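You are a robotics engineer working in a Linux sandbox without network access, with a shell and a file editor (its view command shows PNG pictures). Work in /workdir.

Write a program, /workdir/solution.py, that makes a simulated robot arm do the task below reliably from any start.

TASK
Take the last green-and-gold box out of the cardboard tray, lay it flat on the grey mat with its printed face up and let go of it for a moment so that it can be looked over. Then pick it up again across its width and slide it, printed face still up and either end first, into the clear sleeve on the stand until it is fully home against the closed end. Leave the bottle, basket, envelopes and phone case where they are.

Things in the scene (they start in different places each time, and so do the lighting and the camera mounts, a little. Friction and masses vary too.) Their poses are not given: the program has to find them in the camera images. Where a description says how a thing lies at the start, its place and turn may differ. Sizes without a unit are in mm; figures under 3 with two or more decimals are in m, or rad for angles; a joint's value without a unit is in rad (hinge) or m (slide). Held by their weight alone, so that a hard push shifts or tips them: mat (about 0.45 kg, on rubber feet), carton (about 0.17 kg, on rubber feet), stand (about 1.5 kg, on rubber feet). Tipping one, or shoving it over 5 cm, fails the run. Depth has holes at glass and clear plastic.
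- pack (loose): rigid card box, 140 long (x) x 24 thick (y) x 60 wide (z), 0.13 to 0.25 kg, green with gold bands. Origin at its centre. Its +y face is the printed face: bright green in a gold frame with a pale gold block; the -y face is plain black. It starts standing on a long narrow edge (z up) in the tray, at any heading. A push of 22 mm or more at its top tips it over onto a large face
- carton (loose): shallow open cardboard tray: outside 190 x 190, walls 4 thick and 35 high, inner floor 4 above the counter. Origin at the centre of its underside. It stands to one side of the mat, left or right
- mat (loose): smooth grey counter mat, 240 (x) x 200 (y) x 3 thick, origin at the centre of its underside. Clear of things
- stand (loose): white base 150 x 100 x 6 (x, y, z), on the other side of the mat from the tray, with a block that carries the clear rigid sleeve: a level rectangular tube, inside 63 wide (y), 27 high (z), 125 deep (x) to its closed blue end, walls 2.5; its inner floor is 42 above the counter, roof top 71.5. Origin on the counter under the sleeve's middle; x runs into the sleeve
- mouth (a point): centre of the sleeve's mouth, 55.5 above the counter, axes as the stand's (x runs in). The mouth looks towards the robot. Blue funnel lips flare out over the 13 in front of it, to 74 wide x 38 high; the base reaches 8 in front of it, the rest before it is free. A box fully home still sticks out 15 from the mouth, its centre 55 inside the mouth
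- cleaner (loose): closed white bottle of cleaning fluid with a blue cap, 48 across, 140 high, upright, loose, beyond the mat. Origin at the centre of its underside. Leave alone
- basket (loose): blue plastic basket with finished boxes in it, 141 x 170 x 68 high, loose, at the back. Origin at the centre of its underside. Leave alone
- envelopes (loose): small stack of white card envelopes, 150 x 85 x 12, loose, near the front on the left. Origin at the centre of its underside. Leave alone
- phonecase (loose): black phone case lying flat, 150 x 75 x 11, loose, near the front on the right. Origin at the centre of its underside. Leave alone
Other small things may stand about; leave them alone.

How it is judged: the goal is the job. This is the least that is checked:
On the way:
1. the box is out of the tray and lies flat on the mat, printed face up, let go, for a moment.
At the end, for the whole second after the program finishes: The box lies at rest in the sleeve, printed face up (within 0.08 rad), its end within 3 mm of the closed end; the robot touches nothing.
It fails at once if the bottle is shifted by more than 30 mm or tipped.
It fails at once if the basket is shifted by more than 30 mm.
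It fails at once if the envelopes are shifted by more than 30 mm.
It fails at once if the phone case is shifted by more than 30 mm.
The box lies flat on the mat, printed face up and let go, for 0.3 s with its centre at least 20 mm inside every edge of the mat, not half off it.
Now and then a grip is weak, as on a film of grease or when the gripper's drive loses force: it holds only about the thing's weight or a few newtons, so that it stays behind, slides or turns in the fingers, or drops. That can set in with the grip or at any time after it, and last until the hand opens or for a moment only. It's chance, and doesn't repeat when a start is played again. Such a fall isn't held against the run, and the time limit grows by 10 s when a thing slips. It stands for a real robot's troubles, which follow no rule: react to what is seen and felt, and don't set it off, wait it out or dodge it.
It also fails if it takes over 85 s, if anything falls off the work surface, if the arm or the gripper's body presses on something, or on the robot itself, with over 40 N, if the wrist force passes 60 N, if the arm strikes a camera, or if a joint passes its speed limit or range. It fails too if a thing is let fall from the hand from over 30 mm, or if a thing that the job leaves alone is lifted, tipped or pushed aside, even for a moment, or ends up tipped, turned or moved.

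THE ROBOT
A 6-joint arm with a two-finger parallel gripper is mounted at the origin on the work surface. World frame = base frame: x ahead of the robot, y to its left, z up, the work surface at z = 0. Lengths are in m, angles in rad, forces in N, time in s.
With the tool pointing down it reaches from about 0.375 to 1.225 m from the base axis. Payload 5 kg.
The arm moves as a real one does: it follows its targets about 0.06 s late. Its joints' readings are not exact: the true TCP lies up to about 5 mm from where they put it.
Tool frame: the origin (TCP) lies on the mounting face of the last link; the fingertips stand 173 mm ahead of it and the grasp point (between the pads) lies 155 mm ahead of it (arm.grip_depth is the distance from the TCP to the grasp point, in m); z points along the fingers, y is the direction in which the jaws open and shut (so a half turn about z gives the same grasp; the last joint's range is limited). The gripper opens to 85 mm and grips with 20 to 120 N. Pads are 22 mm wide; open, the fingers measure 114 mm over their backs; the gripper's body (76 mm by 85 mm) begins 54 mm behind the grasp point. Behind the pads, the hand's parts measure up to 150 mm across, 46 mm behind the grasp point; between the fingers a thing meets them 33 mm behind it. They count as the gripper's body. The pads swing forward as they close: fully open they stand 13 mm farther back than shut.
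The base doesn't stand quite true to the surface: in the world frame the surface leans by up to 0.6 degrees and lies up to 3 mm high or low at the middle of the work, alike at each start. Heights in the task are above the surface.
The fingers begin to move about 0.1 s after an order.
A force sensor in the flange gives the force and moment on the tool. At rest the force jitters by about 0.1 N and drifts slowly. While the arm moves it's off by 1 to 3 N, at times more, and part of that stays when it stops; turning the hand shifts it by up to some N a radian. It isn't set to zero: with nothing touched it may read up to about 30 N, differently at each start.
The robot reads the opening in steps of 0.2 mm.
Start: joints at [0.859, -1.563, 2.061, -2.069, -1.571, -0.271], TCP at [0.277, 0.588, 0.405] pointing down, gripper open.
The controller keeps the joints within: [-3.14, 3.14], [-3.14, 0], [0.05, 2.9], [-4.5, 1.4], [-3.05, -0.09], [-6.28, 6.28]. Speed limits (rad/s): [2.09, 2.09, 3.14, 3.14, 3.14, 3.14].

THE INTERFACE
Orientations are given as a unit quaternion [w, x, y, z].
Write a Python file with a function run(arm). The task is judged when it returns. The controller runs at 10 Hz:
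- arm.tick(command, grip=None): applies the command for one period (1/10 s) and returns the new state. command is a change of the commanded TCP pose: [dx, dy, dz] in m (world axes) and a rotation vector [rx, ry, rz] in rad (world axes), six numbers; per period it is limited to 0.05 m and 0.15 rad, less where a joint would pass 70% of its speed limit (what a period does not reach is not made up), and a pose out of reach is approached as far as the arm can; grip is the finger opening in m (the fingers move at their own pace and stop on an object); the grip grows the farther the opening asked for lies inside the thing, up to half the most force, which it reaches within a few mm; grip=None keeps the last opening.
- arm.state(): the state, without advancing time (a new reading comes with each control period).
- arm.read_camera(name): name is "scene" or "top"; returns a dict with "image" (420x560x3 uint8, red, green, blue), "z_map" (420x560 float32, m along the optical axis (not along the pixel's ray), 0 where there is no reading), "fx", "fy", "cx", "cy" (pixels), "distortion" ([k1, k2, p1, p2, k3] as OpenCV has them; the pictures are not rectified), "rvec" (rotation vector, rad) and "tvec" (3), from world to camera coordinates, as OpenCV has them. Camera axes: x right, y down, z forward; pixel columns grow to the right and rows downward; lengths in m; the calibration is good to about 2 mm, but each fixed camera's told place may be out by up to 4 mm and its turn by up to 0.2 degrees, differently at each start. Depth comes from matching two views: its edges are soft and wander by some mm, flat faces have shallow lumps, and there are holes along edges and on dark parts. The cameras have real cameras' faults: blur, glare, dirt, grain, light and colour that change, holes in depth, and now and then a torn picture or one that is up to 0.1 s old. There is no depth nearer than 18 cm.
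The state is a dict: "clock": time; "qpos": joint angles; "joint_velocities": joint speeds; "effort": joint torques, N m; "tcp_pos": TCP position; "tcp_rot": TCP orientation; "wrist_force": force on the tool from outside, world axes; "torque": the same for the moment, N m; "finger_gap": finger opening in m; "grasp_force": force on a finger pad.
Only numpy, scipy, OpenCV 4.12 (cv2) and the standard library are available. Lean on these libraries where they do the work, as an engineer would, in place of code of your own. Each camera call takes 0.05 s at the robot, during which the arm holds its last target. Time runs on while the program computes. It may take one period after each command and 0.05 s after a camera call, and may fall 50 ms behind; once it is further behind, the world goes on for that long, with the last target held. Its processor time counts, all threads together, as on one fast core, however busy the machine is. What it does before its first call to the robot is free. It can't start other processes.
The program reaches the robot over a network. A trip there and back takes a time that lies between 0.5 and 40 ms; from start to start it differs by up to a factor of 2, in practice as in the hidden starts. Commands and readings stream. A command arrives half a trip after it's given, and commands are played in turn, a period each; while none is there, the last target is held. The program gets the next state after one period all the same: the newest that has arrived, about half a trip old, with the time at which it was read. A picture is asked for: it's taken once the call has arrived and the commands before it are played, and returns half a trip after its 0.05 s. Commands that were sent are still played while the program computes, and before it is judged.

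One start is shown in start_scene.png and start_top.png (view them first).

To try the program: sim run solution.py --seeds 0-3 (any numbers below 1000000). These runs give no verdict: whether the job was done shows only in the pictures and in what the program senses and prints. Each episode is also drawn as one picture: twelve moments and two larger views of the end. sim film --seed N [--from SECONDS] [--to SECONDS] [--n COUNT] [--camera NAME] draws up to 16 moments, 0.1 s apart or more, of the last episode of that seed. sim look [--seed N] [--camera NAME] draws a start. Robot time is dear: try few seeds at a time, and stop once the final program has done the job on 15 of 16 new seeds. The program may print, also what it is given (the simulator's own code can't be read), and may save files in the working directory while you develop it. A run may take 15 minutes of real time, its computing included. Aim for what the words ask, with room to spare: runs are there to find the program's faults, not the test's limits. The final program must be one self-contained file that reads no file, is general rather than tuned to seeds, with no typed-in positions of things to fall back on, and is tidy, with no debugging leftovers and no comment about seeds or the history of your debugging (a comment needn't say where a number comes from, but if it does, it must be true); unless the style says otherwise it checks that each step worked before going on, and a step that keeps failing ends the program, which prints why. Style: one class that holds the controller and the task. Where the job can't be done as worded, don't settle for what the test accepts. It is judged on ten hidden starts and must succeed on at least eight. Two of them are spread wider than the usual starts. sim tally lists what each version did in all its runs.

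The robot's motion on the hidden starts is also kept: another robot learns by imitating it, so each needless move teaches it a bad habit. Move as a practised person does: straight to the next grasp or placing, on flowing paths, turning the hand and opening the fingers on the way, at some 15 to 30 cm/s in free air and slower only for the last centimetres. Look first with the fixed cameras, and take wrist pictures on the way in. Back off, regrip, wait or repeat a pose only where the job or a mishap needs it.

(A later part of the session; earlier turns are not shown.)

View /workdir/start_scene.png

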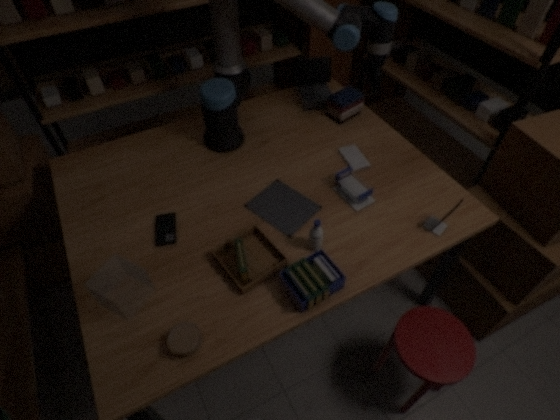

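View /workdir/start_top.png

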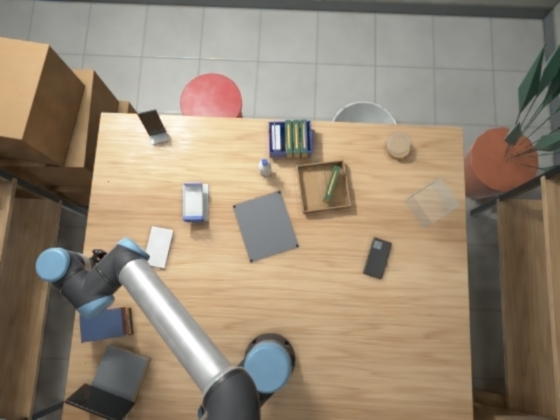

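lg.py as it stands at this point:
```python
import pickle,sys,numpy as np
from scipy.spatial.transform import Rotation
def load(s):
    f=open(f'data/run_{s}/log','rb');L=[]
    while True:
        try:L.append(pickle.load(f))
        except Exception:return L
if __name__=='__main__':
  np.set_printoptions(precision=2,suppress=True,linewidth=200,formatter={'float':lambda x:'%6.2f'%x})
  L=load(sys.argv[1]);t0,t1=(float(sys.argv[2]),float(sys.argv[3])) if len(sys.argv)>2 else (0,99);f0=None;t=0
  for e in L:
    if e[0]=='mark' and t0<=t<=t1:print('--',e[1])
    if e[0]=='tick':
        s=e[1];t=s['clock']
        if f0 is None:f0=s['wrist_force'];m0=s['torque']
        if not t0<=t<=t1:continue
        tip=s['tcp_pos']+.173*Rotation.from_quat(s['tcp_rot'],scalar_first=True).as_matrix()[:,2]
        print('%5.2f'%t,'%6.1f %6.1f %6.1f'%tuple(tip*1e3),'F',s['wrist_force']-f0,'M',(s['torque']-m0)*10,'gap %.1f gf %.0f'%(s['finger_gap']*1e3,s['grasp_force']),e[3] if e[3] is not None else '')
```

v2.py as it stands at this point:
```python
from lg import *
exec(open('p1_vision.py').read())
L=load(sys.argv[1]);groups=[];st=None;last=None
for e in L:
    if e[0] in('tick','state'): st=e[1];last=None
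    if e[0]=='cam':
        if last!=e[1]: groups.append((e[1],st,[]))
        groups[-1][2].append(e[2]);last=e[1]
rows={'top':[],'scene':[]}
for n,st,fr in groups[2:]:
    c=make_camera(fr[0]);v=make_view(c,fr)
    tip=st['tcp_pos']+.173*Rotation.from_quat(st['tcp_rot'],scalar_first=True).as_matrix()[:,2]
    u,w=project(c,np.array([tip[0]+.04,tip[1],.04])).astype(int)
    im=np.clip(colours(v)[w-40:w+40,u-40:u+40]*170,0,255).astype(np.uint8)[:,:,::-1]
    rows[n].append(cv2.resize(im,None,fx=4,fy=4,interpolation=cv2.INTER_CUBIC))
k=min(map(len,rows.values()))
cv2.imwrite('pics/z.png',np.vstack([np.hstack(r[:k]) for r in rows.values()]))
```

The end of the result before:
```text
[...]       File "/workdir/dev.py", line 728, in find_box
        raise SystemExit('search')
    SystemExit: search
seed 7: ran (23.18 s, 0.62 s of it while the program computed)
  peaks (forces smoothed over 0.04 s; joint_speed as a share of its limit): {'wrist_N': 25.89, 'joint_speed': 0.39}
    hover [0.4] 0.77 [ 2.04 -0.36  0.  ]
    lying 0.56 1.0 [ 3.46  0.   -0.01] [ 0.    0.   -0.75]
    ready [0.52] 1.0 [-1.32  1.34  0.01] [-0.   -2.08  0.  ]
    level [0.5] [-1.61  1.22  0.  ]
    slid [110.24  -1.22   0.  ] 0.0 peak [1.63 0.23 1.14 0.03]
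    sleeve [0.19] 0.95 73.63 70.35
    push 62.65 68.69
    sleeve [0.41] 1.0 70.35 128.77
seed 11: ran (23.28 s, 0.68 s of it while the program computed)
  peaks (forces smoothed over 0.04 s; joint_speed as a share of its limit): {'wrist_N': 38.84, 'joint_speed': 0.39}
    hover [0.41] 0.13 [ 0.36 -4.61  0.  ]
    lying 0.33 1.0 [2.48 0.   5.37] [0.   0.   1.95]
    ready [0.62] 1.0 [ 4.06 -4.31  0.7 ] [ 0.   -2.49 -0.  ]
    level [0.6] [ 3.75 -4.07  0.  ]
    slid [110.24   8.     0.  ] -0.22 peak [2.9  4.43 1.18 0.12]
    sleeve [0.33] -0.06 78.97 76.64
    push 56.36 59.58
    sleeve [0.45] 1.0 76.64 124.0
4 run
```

```bash
cd /workdir; cat > rp.py <<'E'
from lg import *
import time
exec(open('solution.py').read())
def looks(seed):
    """yield (robot, tag, ) with the arm primed so that robot.look() gives that look"""
    L=load(seed);groups=[];tag='survey';st=L[0][1]
    for e in L:
        if e[0]=='mark':
            if e[1]=='look': groups.append(dict(tag=tag,vars=e[2],frames=[],st=st))
            else: tag=e[1]
        if e[0]=='tick':
            st=e[1]
            if groups and not groups[-1]['frames']: groups[-1]['st']=st
        if e[0]=='cam': groups[-1]['frames'].append(e[2])
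    class A:
        def state(s): return s.g['st']
        def tick(s,c,grip=None): return s.g['st']
        def read_camera(s,n): return pickle.load(open(f'data/run_{seed}/{s.q.pop(0)}','rb'))
    a=A();a.g=groups[0];a.q=list(a.g['frames']);r=BoxPacker(a);r.survey()
    for g in groups[1:]:
        a.g=g;a.q=list(g['frames']);r.state=g['st']
        for k,v in g['vars'].items(): setattr(r,k,v)
        yield r,g['tag']
def pic(views,box,size=60,zoom=4,extra=None):
    out=[]
    for v in views:
        c=project(v.camera,box[:3,3]).astype(int)-size//2
        im=colours(v)[c[1]:c[1]+size,c[0]:c[0]+size]*170
        im=np.clip(im,0,255).astype(np.uint8)[:,:,::-1].copy()
        im=cv2.resize(im,None,fx=zoom,fy=zoom,interpolation=cv2.INTER_CUBIC)
        h=cv2.resize(np.uint8(v.hidden[c[1]:c[1]+size,c[0]:c[0]+size]),None,fx=zoom,fy=zoom,interpolation=0)
        cv2.drawContours(im,cv2.findContours(h,cv2.RETR_LIST,1)[0],-1,(255,0,255))
        for q in project(v.camera,apply(box,BOX_MODEL[0])):
            e=np.roll(q,-1,0)-q
            if e[0,0]*e[1,1]<e[0,1]*e[1,0]: cv2.polylines(im,[np.int32((q-c+.5)*zoom)],True,(255,255,0))
        out.append(im)
    return np.hstack(out)
def feats(views,box):
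    s=''
    for p in make_patches(views,BOX_MODEL,[box],4):
        _,b,a=paint(p,BOX_MODEL,box);haze=np.ptp(np.percentile(p.values[:,0],[3,97]))
        for side,bl in BLOCKS.items():
            if a[bl].sum()>2: s+=' | %s %+d a %.0f %.0f c %.3f hz %.2f'%('top' if p.camera.origin[2]>1.5 else 'scn',side,*a[bl],np.ptp(b[bl]),haze)
    return s
if __name__=='__main__':
    rows=[]
    for seed in sys.argv[1:]:
        row=[]
        for r,tag in looks(seed):
            views=r.look();b=fit(views,BOX_MODEL,r.box,freedoms([X,Y]),(7,4))
            print(seed,tag,support(views,[b]).round(2),feats(views,b))
            row.append(pic(views,b))
        rows.append(np.hstack((row+[np.zeros_like(row[0])]*4)[:4]))
    cv2.imwrite('pics/z.png',np.vstack(rows))
E
python3 rp.py 0 6 7 11; python3 lg.py 11 4.5 25
```

View /workdir/pics/z.png

```text
0 hover [0.55]  | scn +1 a 74 81 c 0.257 hz 0.53 | top +1 a 31 48 c 0.139 hz 0.15
0 press [0.67]  | scn +1 a 74 79 c 0.523 hz 0.60 | top +1 a 0 75 c 0.102 hz 0.26
0 close [0.5]  | scn +1 a 56 61 c 0.612 hz 0.75 | top +1 a 11 104 c 0.232 hz 0.35
0 push_home [0.61]  | scn +1 a 26 68 c 0.742 hz 0.68 | top +1 a 0 96 c 0.160 hz 0.31
0 press [-0.4]  | scn +1 a 63 35 c 0.056 hz 0.60 | top +1 a 92 11 c 0.022 hz 0.28
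6 hover [0.48]  | scn +1 a 16 2 c 0.107 hz 0.21 | top +1 a 11 46 c 0.008 hz 0.19
6 press [0.4]  | scn +1 a 85 79 c 0.042 hz 0.24 | top +1 a 70 0 c 0.057 hz 0.17
7 hover [0.4]  | scn +1 a 18 3 c 0.104 hz 0.57 | top +1 a 53 60 c 0.308 hz 0.38
7 press [0.56]  | scn +1 a 90 84 c 0.458 hz 0.63 | top +1 a 93 2 c 0.243 hz 0.24
7 close [0.5]  | scn +1 a 93 87 c 0.409 hz 0.57 | top +1 a 103 9 c 0.299 hz 0.33
7 push_home [0.22]  | scn +1 a 105 57 c 0.181 hz 0.77 | top +1 a 90 0 c 0.188 hz 0.36
7 press [0.32]  | scn +1 a 107 52 c 0.239 hz 0.75 | top +1 a 97 11 c 0.426 hz 0.42
11 hover [0.41]  | scn +1 a 19 4 c 0.106 hz 0.38 | top +1 a 21 41 c 0.157 hz 0.21
11 press [0.31]  | scn +1 a 70 65 c 0.156 hz 0.36 | top +1 a 96 24 c 0.053 hz 0.15
11 close [0.6]  | scn +1 a 62 57 c 0.241 hz 0.66 | top +1 a 99 40 c 0.129 hz 0.26
11 push_home [0.4]  | scn +1 a 70 27 c 0.038 hz 0.42 | top +1 a 94 2 c 0.115 hz 0.20
11 press [-0.39]  | scn +1 a 67 33 c 0.132 hz 0.37 | top +1 a 90 33 c 0.040 hz 0.21
 4.57  544.7 -138.2   69.3 F [ -1.25  -0.20   0.29] M [  0.10   0.00   0.03] gap 59.9 gf 0 0.06
 4.67  545.4 -140.0   58.6 F [ -1.14   0.48   0.18] M [  0.24  -0.10   0.15] gap 59.9 gf 0 0.06
 4.77  545.5 -140.5   51.8 F [ -1.54   1.05   0.00] M [  0.16   0.27   0.34] gap 59.9 gf 0 0.06
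 4.87  545.7 -140.7   48.2 F [ -0.54  -0.12   1.41] M [  0.25   0.13   0.21] gap 59.9 gf 0 0.06
-- close
 4.97  545.6 -140.7   45.9 F [ -0.45   0.03   0.24] M [  0.40   0.27   0.06] gap 59.9 gf 0 0.024
 5.07  545.7 -140.8   45.9 F [ -0.74   0.38   0.68] M [  0.38  -0.06   0.02] gap 48.1 gf 0 0.024
 5.17  545.7 -140.8   46.0 F [ -0.52  -0.31   0.86] M [  0.40   0.08   0.15] gap 32.9 gf 0 0.024
 5.27  545.8 -140.8   46.1 F [ -0.13  -0.24   0.23] M [ -0.13  -0.45   0.16] gap 24.1 gf 0 0.023
 5.37  545.7 -140.8   46.5 F [ -1.15   0.16  -0.52] M [  0.27   0.09   0.19] gap 23.4 gf 22 0.022
 5.47  545.7 -140.8   46.7 F [ -1.35  -0.06  -0.55] M [  0.30   0.03   0.08] gap 22.9 gf 43 
-- hover
 5.57  545.5 -140.6   48.2 F [ -0.69   0.15  -1.47] M [  0.34   0.22   0.08] gap 22.9 gf 43 
 5.67  545.4 -140.4   54.1 F [ -1.24  -0.20  -2.68] M [  0.14   0.19   0.03] gap 22.9 gf 43 
 5.77  544.9 -139.2   65.7 F [ -1.34  -2.36  -2.18] M [  0.18   0.06  -0.01] gap 22.9 gf 43 
 5.87  543.2 -134.5   83.7 F [  0.73  -1.80  -0.55] M [ -0.74  -0.39  -0.08] gap 22.9 gf 43 
 5.97  538.7 -121.3  102.7 F [ -0.36  -1.63  -1.00] M [ -1.35  -0.95   0.08] gap 22.9 gf 43 
 6.07  530.2  -98.9  113.1 F [ -0.65  -0.44   1.66] M [ -0.31  -0.28   0.00] gap 22.9 gf 43 
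 6.17  520.5  -74.2  114.0 F [ -0.85  -0.17  -0.43] M [ -0.42  -0.07   0.06] gap 22.9 gf 43 
 6.27  512.0  -52.5  111.8 F [ -0.99  -0.60  -1.42] M [ -2.09  -0.27   0.02] gap 22.9 gf 43 
 6.37  505.1  -34.5  109.8 F [ -1.28  -1.89  -0.98] M [ -3.88  -0.47   0.05] gap 22.9 gf 43 
 6.47  498.8  -18.2  107.9 F [ -2.32  -0.45  -3.47] M [ -5.58  -0.42  -0.23] gap 22.9 gf 43 
 6.57  492.9   -2.6  106.2 F [ -1.80  -1.65  -1.41] M [ -7.01  -0.50  -0.21] gap 22.9 gf 43 
 6.67  486.9   12.9  104.4 F [ -1.93  -0.77  -2.07] M [ -8.47  -0.22  -0.47] gap 22.9 gf 43 
 6.77  480.8   29.0  102.6 F [ -1.40  -0.24  -1.99] M [ -9.88   0.28  -0.48] gap 22.9 gf 43 
 6.87  474.2   46.4  100.7 F [ -0.81  -1.09  -2.34] M [-11.20   0.79  -0.76] gap 22.9 gf 43 
 6.97  467.0   65.4   98.0 F [  0.77  -3.04  -1.62] M [-12.26   1.43  -0.62] gap 22.9 gf 43 
 7.07  459.7   84.0   94.0 F [ -2.75  -0.86  -2.41] M [-12.61   2.30  -0.37] gap 22.9 gf 43 
 7.17  453.9   99.1   88.7 F [ -3.67  -0.66  -2.26] M [-12.78   2.60  -0.53] gap 22.9 gf 43 
 7.27  449.7  110.0   81.6 F [ -1.43   0.60  -2.78] M [-12.80   3.03  -0.27] gap 22.9 gf 43 
 7.37  447.3  116.3   73.9 F [ -2.50  -0.43  -3.81] M [-12.94   3.03  -0.47] gap 22.9 gf 43 
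 7.47  446.4  118.7   67.5 F [ -2.80  -1.29  -2.16] M [-13.21   2.73  -0.51] gap 22.9 gf 43 
 7.57  446.2  119.2   63.8 F [ -2.81  -1.28  -1.97] M [-13.29   2.77  -0.70] gap 22.9 gf 43 
-- look
 7.67  446.2  119.2   62.6 F [ -2.40  -0.97  -1.90] M [-13.39   2.70  -0.59] gap 22.9 gf 43 
-- set_down
-- press
 8.13  446.4  119.1   61.7 F [ -1.37  -2.11  -2.29] M [-12.99   2.60  -0.70] gap 22.9 gf 43 
 8.23  446.4  119.2   59.3 F [ -2.63  -1.75  -1.78] M [-13.19   2.73  -0.66] gap 22.9 gf 43 
 8.33  446.3  119.2   56.7 F [ -2.15  -1.71  -2.20] M [-13.32   2.85  -0.70] gap 22.9 gf 43 
 8.43  446.3  119.2   54.2 F [ -3.62  -1.58  -1.83] M [-13.34   2.59  -0.81] gap 22.9 gf 43 
 8.53  446.3  119.2   51.9 F [ -2.94  -0.95  -2.64] M [-13.31   2.63  -0.66] gap 22.9 gf 43 
 8.63  446.3  119.2   50.2 F [ -2.98  -0.83  -2.42] M [-13.31   2.73  -0.64] gap 22.9 gf 43 
 8.73  446.3  119.2   49.0 F [ -3.13  -0.89  -2.17] M [-13.39   2.60  -0.60] gap 22.9 gf 43 
 8.83  446.3  119.2   47.8 F [ -2.48  -1.61  -1.54] M [-13.20   2.68  -0.79] gap 22.9 gf 43 
 8.93  446.3  119.2   46.6 F [ -2.31  -1.84  -1.32] M [-13.39   2.45  -0.79] gap 22.9 gf 43 
 9.03  446.3  119.2   45.4 F [ -2.84  -2.23  -1.29] M [-12.88   2.70  -0.89] gap 22.9 gf 43 
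 9.13  446.7  119.1   44.5 F [-13.16  -7.11  25.39] M [ 22.04  21.92  14.86] gap 22.9 gf 46 
 9.23  446.9  119.0   44.3 F [-17.48  -6.73  28.77] M [ 27.72  31.67  22.54] gap 22.9 gf 47 0.085
 9.33  446.8  119.0   44.5 F [ -2.17  -1.00  -0.43] M [-11.30   2.24  -0.82] gap 35.0 gf 0 0.085
 9.43  446.7  119.1   44.5 F [ -2.45  -0.86  -0.38] M [-11.43   2.31  -0.58] gap 49.9 gf 0 0.085
 9.53  446.7  119.1   44.5 F [ -2.69  -0.97  -0.80] M [-11.79   2.32  -0.81] gap 64.5 gf 0 0.085
 9.63  446.7  119.1   44.5 F [ -2.63  -0.73  -0.47] M [-10.87   2.13  -0.66] gap 78.3 gf 0 0.085
 9.73  446.5  118.4   45.4 F [ -2.89   0.05  -0.42] M [-10.84   1.98  -0.58] gap 84.9 gf 0 
 9.83  445.7  115.5   49.5 F [ -2.59  -1.51  -1.07] M [-10.93   2.30  -0.64] gap 84.9 gf 0 
 9.93  443.7  109.7   57.3 F [ -2.74  -2.17  -0.72] M [-11.57   1.82  -1.15] gap 84.9 gf 0 
10.03  438.8  105.1   64.6 F [ -1.57  -0.53   0.29] M [ -9.16   2.04  -0.90] gap 84.9 gf 0 
10.13  431.8  104.4   67.2 F [ -0.96   0.80   0.34] M [ -7.18   2.83  -0.71] gap 84.9 gf 0 
10.23  424.6  105.7   66.8 F [ -0.77   0.02  -1.27] M [ -5.24   3.33  -0.51] gap 84.9 gf 0 
10.33  417.5  107.2   66.2 F [ -2.58   1.36  -1.11] M [ -3.38   3.87  -0.47] gap 84.9 gf 0 
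10.43  409.7  108.9   65.5 F [ -2.90   2.39   1.27] M [ -1.33   3.98  -0.24] gap 84.9 gf 0 
10.53  401.5  110.7   64.6 F [ -2.08   3.28  -0.62] M [  1.01   4.81   0.06] gap 84.9 gf 0 
10.63  395.9  112.0   62.8 F [ -3.50   2.53   0.25] M [  1.78   5.14  -0.02] gap 84.9 gf 0 
10.73  393.6  112.4   60.5 F [ -2.63   1.59  -0.76] M [  1.50   5.25   0.00] gap 84.9 gf 0 
-- look
10.83  393.5  112.3   59.7 F [ -2.64   1.86  -0.14] M [  1.46   4.88  -0.24] gap 84.9 gf 0 
-- insert
-- pick
11.30  394.0  111.8   58.6 F [ -2.26   1.97   0.16] M [  1.48   4.73  -0.24] gap 84.9 gf 0 0.085
11.40  395.8  110.1   53.2 F [ -4.02   1.68  -0.10] M [  1.44   4.71   0.08] gap 84.9 gf 0 0.085
11.50  398.8  107.4   42.1 F [ -3.44   2.78   0.47] M [  1.22   4.94  -0.16] gap 84.9 gf 0 0.085
11.60  402.1  105.1   28.9 F [ -2.98   1.84  -0.80] M [  0.94   4.85  -0.08] gap 84.9 gf 0 0.085
11.70  404.5  104.0   18.2 F [ -2.38   1.47  -0.85] M [  1.10   4.64  -0.12] gap 84.9 gf 0 0.085
11.80  406.1  103.6   11.0 F [ -2.33   1.57   0.51] M [  1.05   4.68  -0.09] gap 84.9 gf 0 0.085
11.90  406.9  103.4    7.1 F [ -2.93   1.97  -0.17] M [  1.11   4.85  -0.21] gap 84.9 gf 0 0.085
-- close
12.00  407.2  103.4    6.0 F [ -2.57   2.09   0.78] M [  1.14   4.74  -0.10] gap 84.9 gf 0 0.06
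12.10  407.3  103.5    6.1 F [ -3.55   4.31   2.13] M [  6.78   4.55   0.98] gap 74.0 gf 1 0.06
12.20  407.3  103.5    6.3 F [ -3.53   2.20   3.39] M [  3.29   4.25   1.13] gap 60.6 gf 3 0.059
12.30  407.3  103.5    6.7 F [ -2.67   2.04  -0.57] M [  2.17   4.21   0.26] gap 59.5 gf 31 0.057999999999999996
12.40  407.1  103.5    7.0 F [ -2.07   1.36  -0.67] M [  1.44   4.80  -0.30] gap 59.0 gf 53 0.056999999999999995
12.50  407.0  103.5    7.4 F [ -2.84   1.65  -1.26] M [  1.22   5.67  -0.15] gap 58.6 gf 64 0.055999999999999994
12.60  406.9  103.5    7.6 F [ -2.88   1.58  -1.34] M [  1.28   6.13  -0.03] gap 58.6 gf 64 
12.70  406.8  103.6    8.8 F [ -2.67   1.05  -2.60] M [  1.26   6.42  -0.23] gap 58.6 gf 64 
12.80  406.6  104.3   14.4 F [ -3.17   1.61  -3.08] M [  1.18   6.57  -0.18] gap 58.6 gf 64 
12.90  406.4  108.9   25.4 F [ -3.98   0.52  -2.09] M [  0.14   6.31  -0.28] gap 58.6 gf 64 
13.00  405.6  122.4   37.7 F [ -4.38   0.06   0.12] M [ -0.43   5.67  -0.34] gap 58.6 gf 64 
13.10  403.9  145.3   45.4 F [ -3.93  -1.06   0.71] M [  0.51   5.49  -0.46] gap 58.6 gf 64 
13.20  401.5  172.3   47.7 F [ -3.41   0.88  -1.33] M [  1.08   5.83  -0.14] gap 58.6 gf 64 
13.30  399.0  199.6   47.9 F [ -3.33   0.66  -1.25] M [  1.09   6.26  -0.20] gap 58.6 gf 64 
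13.40  396.6  226.9   47.9 F [ -2.63   2.48  -1.96] M [  0.96   6.04  -0.01] gap 58.6 gf 64 
13.50  394.3  254.2   47.9 F [ -3.37   0.23   0.74] M [  1.26   5.95  -0.16] gap 58.6 gf 64 
13.60  392.1  280.6   48.0 F [ -5.22   1.59  -1.35] M [  1.67   6.15  -0.24] gap 58.6 gf 64 
13.70  390.2  304.5   48.0 F [ -4.02   1.99  -1.11] M [  1.75   6.18  -0.02] gap 58.6 gf 64 
13.80  389.2  325.1   48.0 F [ -4.27   3.17  -0.32] M [  1.68   6.40  -0.14] gap 58.6 gf 64 
13.90  389.8  342.3   48.0 F [ -1.97   2.38  -1.72] M [  1.64   6.21   0.08] gap 58.6 gf 64 
14.00  392.6  355.7   48.1 F [ -2.75   2.60  -0.91] M [  1.92   6.67   0.08] gap 58.6 gf 64 
14.10  398.0  364.3   48.1 F [ -4.92   2.70  -0.89] M [  2.29   6.43  -0.12] gap 58.6 gf 64 
14.20  404.1  367.6   48.2 F [ -3.32   2.12  -1.16] M [  2.10   5.78  -0.06] gap 58.6 gf 64 
14.30  407.8  367.9   48.1 F [ -3.56   2.56  -1.68] M [  1.58   5.69   0.11] gap 58.6 gf 64 
-- look
14.40  409.0  367.7   48.1 F [ -3.81   1.71  -1.45] M [  1.65   5.98  -0.16] gap 58.6 gf 64 
-- slide_in
14.87  410.1  368.6   48.0 F [ -4.08   3.24  -1.45] M [  0.99   6.71  -0.21] gap 58.6 gf 64 
14.97  414.5  370.2   48.0 F [ -2.46   2.63  -0.97] M [  1.66   6.53  -0.01] gap 58.6 gf 64 
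15.07  420.0  370.2   48.1 F [ -3.42   2.79  -1.18] M [  1.57   6.00   0.03] gap 58.6 gf 64 
15.17  424.1  369.6   48.1 F [ -3.71   2.00  -1.04] M [  1.50   5.88   0.03] gap 58.6 gf 64 
15.27  427.1  369.2   48.1 F [ -3.59   2.41  -1.28] M [  1.29   6.06  -0.12] gap 58.6 gf 64 
15.37  429.6  368.8   48.0 F [ -3.81   2.10  -1.26] M [  1.48   6.23  -0.09] gap 58.6 gf 64 
15.47  432.0  368.4   48.1 F [ -4.02   1.69  -1.85] M [  1.33   6.16  -0.07] gap 58.6 gf 64 
15.57  434.5  368.1   48.1 F [ -3.30   2.48  -1.86] M [  1.48   6.32  -0.08] gap 58.6 gf 64 
15.67  437.0  367.7   48.1 F [ -3.30   3.10  -0.95] M [  3.28   7.26   0.88] gap 58.6 gf 64 
15.77  439.3  367.6   48.0 F [ -6.20   5.53  -1.01] M [ 14.33  14.17   6.44] gap 58.6 gf 65 
15.87  441.7  367.6   47.9 F [ -3.46   3.27  -1.05] M [  6.87   6.74   3.07] gap 58.6 gf 65 
15.97  444.6  368.1   48.1 F [ -3.19   2.04  -1.81] M [  1.44   6.14  -0.09] gap 58.6 gf 64 
16.07  447.3  368.0   48.1 F [ -3.14   1.98  -1.18] M [  1.45   6.35  -0.16] gap 58.6 gf 64 
16.17  450.6  367.5   48.0 F [ -2.74   1.79  -1.34] M [  1.49   6.39  -0.23] gap 58.6 gf 64 
16.27  455.0  366.8   48.0 F [ -3.09   1.20  -2.42] M [  1.51   6.29  -0.08] gap 58.6 gf 64 
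16.37  460.7  366.0   48.0 F [ -2.63   2.40  -1.38] M [  1.85   6.36   0.08] gap 58.6 gf 64 
16.47  467.6  365.1   48.1 F [ -5.53   4.67  -1.60] M [  7.23   7.35   2.63] gap 58.6 gf 65 
16.57  475.1  364.3   48.1 F [ -3.49   4.14  -1.70] M [  7.11   7.37   2.72] gap 58.6 gf 65 
16.67  482.6  363.6   48.1 F [ -4.33   3.06  -1.59] M [  2.68   6.30   0.27] gap 58.6 gf 64 
16.77  490.1  362.8   48.1 F [ -3.70   3.04  -1.22] M [  3.13   6.53   0.40] gap 58.6 gf 64 
16.87  497.5  361.8   48.1 F [ -3.20   5.82  -0.74] M [  9.05   7.50   2.96] gap 58.6 gf 65 
16.97  504.9  361.1   48.1 F [ -3.42   3.52  -1.40] M [  4.80   6.96   1.12] gap 58.6 gf 64 
17.07  511.8  360.6   48.1 F [ -3.93   1.30  -1.87] M [  1.67   5.80  -0.01] gap 58.6 gf 64 
17.17  516.8  360.0   48.1 F [ -3.00   0.25  -1.27] M [  1.56   5.99  -0.13] gap 58.6 gf 64 
-- push_home
-- look
17.27  519.2  359.6   48.1 F [ -3.42   2.12  -2.00] M [  2.14   5.80   0.13] gap 58.6 gf 64 
17.73  519.2  359.6   48.0 F [ -3.31   1.93  -2.32] M [  1.58   6.23   0.15] gap 58.6 gf 64 0.078
17.82  519.2  359.6   48.1 F [ -3.50   2.18  -0.90] M [  1.33   4.69  -0.03] gap 70.4 gf 0 0.078
17.93  518.2  359.9   48.2 F [ -3.32   2.20   0.48] M [  1.27   4.46  -0.09] gap 77.9 gf 0 
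18.02  513.2  360.5   48.3 F [ -2.15   1.34  -0.45] M [  1.17   4.35  -0.27] gap 78.1 gf 0 
18.12  503.1  362.1   48.6 F [ -3.77   1.18  -0.65] M [  1.32   4.39  -0.26] gap 78.1 gf 0 
18.23  491.3  363.8   48.9 F [ -2.22   1.85  -1.95] M [  1.30   5.36  -0.26] gap 78.1 gf 0 
18.32  482.0  365.1   49.2 F [ -2.75   1.95  -0.43] M [  1.28   5.31  -0.09] gap 78.1 gf 0 
18.43  475.7  366.1   49.4 F [ -3.29   1.91  -0.48] M [  1.35   5.27  -0.25] gap 78.1 gf 0 
18.52  472.3  366.5   49.5 F [ -3.11   1.66  -0.43] M [  1.16   5.13  -0.19] gap 78.1 gf 0 
18.62  471.4  366.7   49.5 F [ -3.01   1.88   0.26] M [  1.32   4.89  -0.34] gap 78.1 gf 0 0.022
18.73  471.4  366.7   49.5 F [ -2.34   2.16  -0.09] M [  1.35   4.77  -0.28] gap 66.5 gf 0 0.022
18.82  471.4  366.7   49.5 F [ -2.31   2.49  -0.15] M [  1.31   4.87  -0.13] gap 51.8 gf 0 0.022
-- press
18.93  472.8  366.4   49.5 F [ -3.63   2.67   0.10] M [  1.33   5.31  -0.17] gap 36.3 gf 0 
19.02  477.4  365.8   49.5 F [ -4.04   2.48  -0.36] M [  1.24   4.99  -0.18] gap 22.5 gf 0 
19.12  483.4  364.9   49.5 F [ -4.80   1.83   0.03] M [  2.08   5.78  -0.06] gap 22.0 gf 0 
19.23  489.3  364.1   49.5 F [ -3.29   2.39  -0.14] M [  1.84   6.00   0.16] gap 22.0 gf 0 
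19.32  495.2  363.2   49.5 F [ -4.02   3.82   0.02] M [  3.71   6.61   0.53] gap 22.0 gf 0 
19.43  501.2  362.4   49.5 F [ -3.64   3.84  -0.74] M [  3.81   6.34   0.48] gap 22.0 gf 0 
19.52  507.1  361.5   49.5 F [ -4.33   2.12   0.22] M [  3.36   6.34   0.20] gap 22.0 gf 0 
19.62  512.5  360.7   49.5 F [ -3.77   2.15  -0.39] M [  2.96   6.01   0.44] gap 22.0 gf 0 
19.73  516.4  360.1   49.5 F [ -3.74   1.81  -0.19] M [  3.05   5.72   0.61] gap 22.0 gf 0 
19.82  518.7  359.8   49.5 F [ -3.53   1.88  -0.63] M [  3.56   6.06   0.38] gap 22.0 gf 0 
19.93  520.2  359.5   49.5 F [ -3.73   1.96   0.28] M [  3.48   6.08   0.52] gap 22.0 gf 0 
20.02  521.4  359.4   49.5 F [ -3.98   2.20  -0.28] M [  3.53   6.22   0.53] gap 22.0 gf 0 
20.12  522.6  359.2   49.5 F [ -3.51   2.77  -0.52] M [  3.20   6.32   0.29] gap 22.0 gf 0 
20.23  523.7  359.0   49.5 F [ -3.73   3.15  -0.24] M [  3.31   6.11   0.70] gap 22.0 gf 0 
20.32  524.9  358.8   49.5 F [ -4.09   3.10  -0.38] M [  3.07   6.15   0.56] gap 22.0 gf 0 
20.43  526.1  358.7   49.5 F [ -3.93   2.08  -0.70] M [  3.17   6.17   0.44] gap 22.0 gf 0 
20.52  527.3  358.5   49.5 F [ -3.99   2.39  -0.11] M [  3.23   6.23   0.48] gap 22.0 gf 0 
20.62  528.5  358.3   49.5 F [ -4.09   1.63   0.15] M [  3.16   6.06   0.50] gap 22.0 gf 0 
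20.73  529.7  358.2   49.5 F [ -6.19   3.82  -0.17] M [  4.93  10.15   1.07] gap 22.0 gf 1 
20.82  530.4  358.1   49.3 F [-16.67   6.06   6.93] M [ 12.90  33.13   3.34] gap 22.0 gf 6 
20.93  529.7  358.2   49.5 F [ -3.97   2.48   0.09] M [  1.85   4.43   0.17] gap 22.0 gf 0 
21.02  523.9  358.9   50.6 F [ -2.49   1.53   0.14] M [  1.11   4.15  -0.11] gap 22.0 gf 0 
21.12  513.5  360.4   54.8 F [ -1.80   2.29  -0.54] M [  1.10   4.80  -0.07] gap 22.0 gf 0 
21.23  503.8  361.9   62.3 F [ -3.31   1.09   0.30] M [  1.24   5.34  -0.37] gap 22.0 gf 0 
21.32  497.7  362.8   69.9 F [ -2.18   1.33  -1.21] M [  1.30   5.05  -0.27] gap 22.0 gf 0 
21.43  494.3  363.4   75.6 F [ -2.26   2.63   0.56] M [  1.22   4.81  -0.24] gap 22.0 gf 0 
21.52  492.6  363.6   78.7 F [ -3.40   2.22  -0.00] M [  1.27   4.89  -0.19] gap 22.0 gf 0 
-- look
21.62  492.2  363.7   79.6 F [ -3.89   2.07  -0.32] M [  1.21   4.80  -0.08] gap 22.0 gf 0
```

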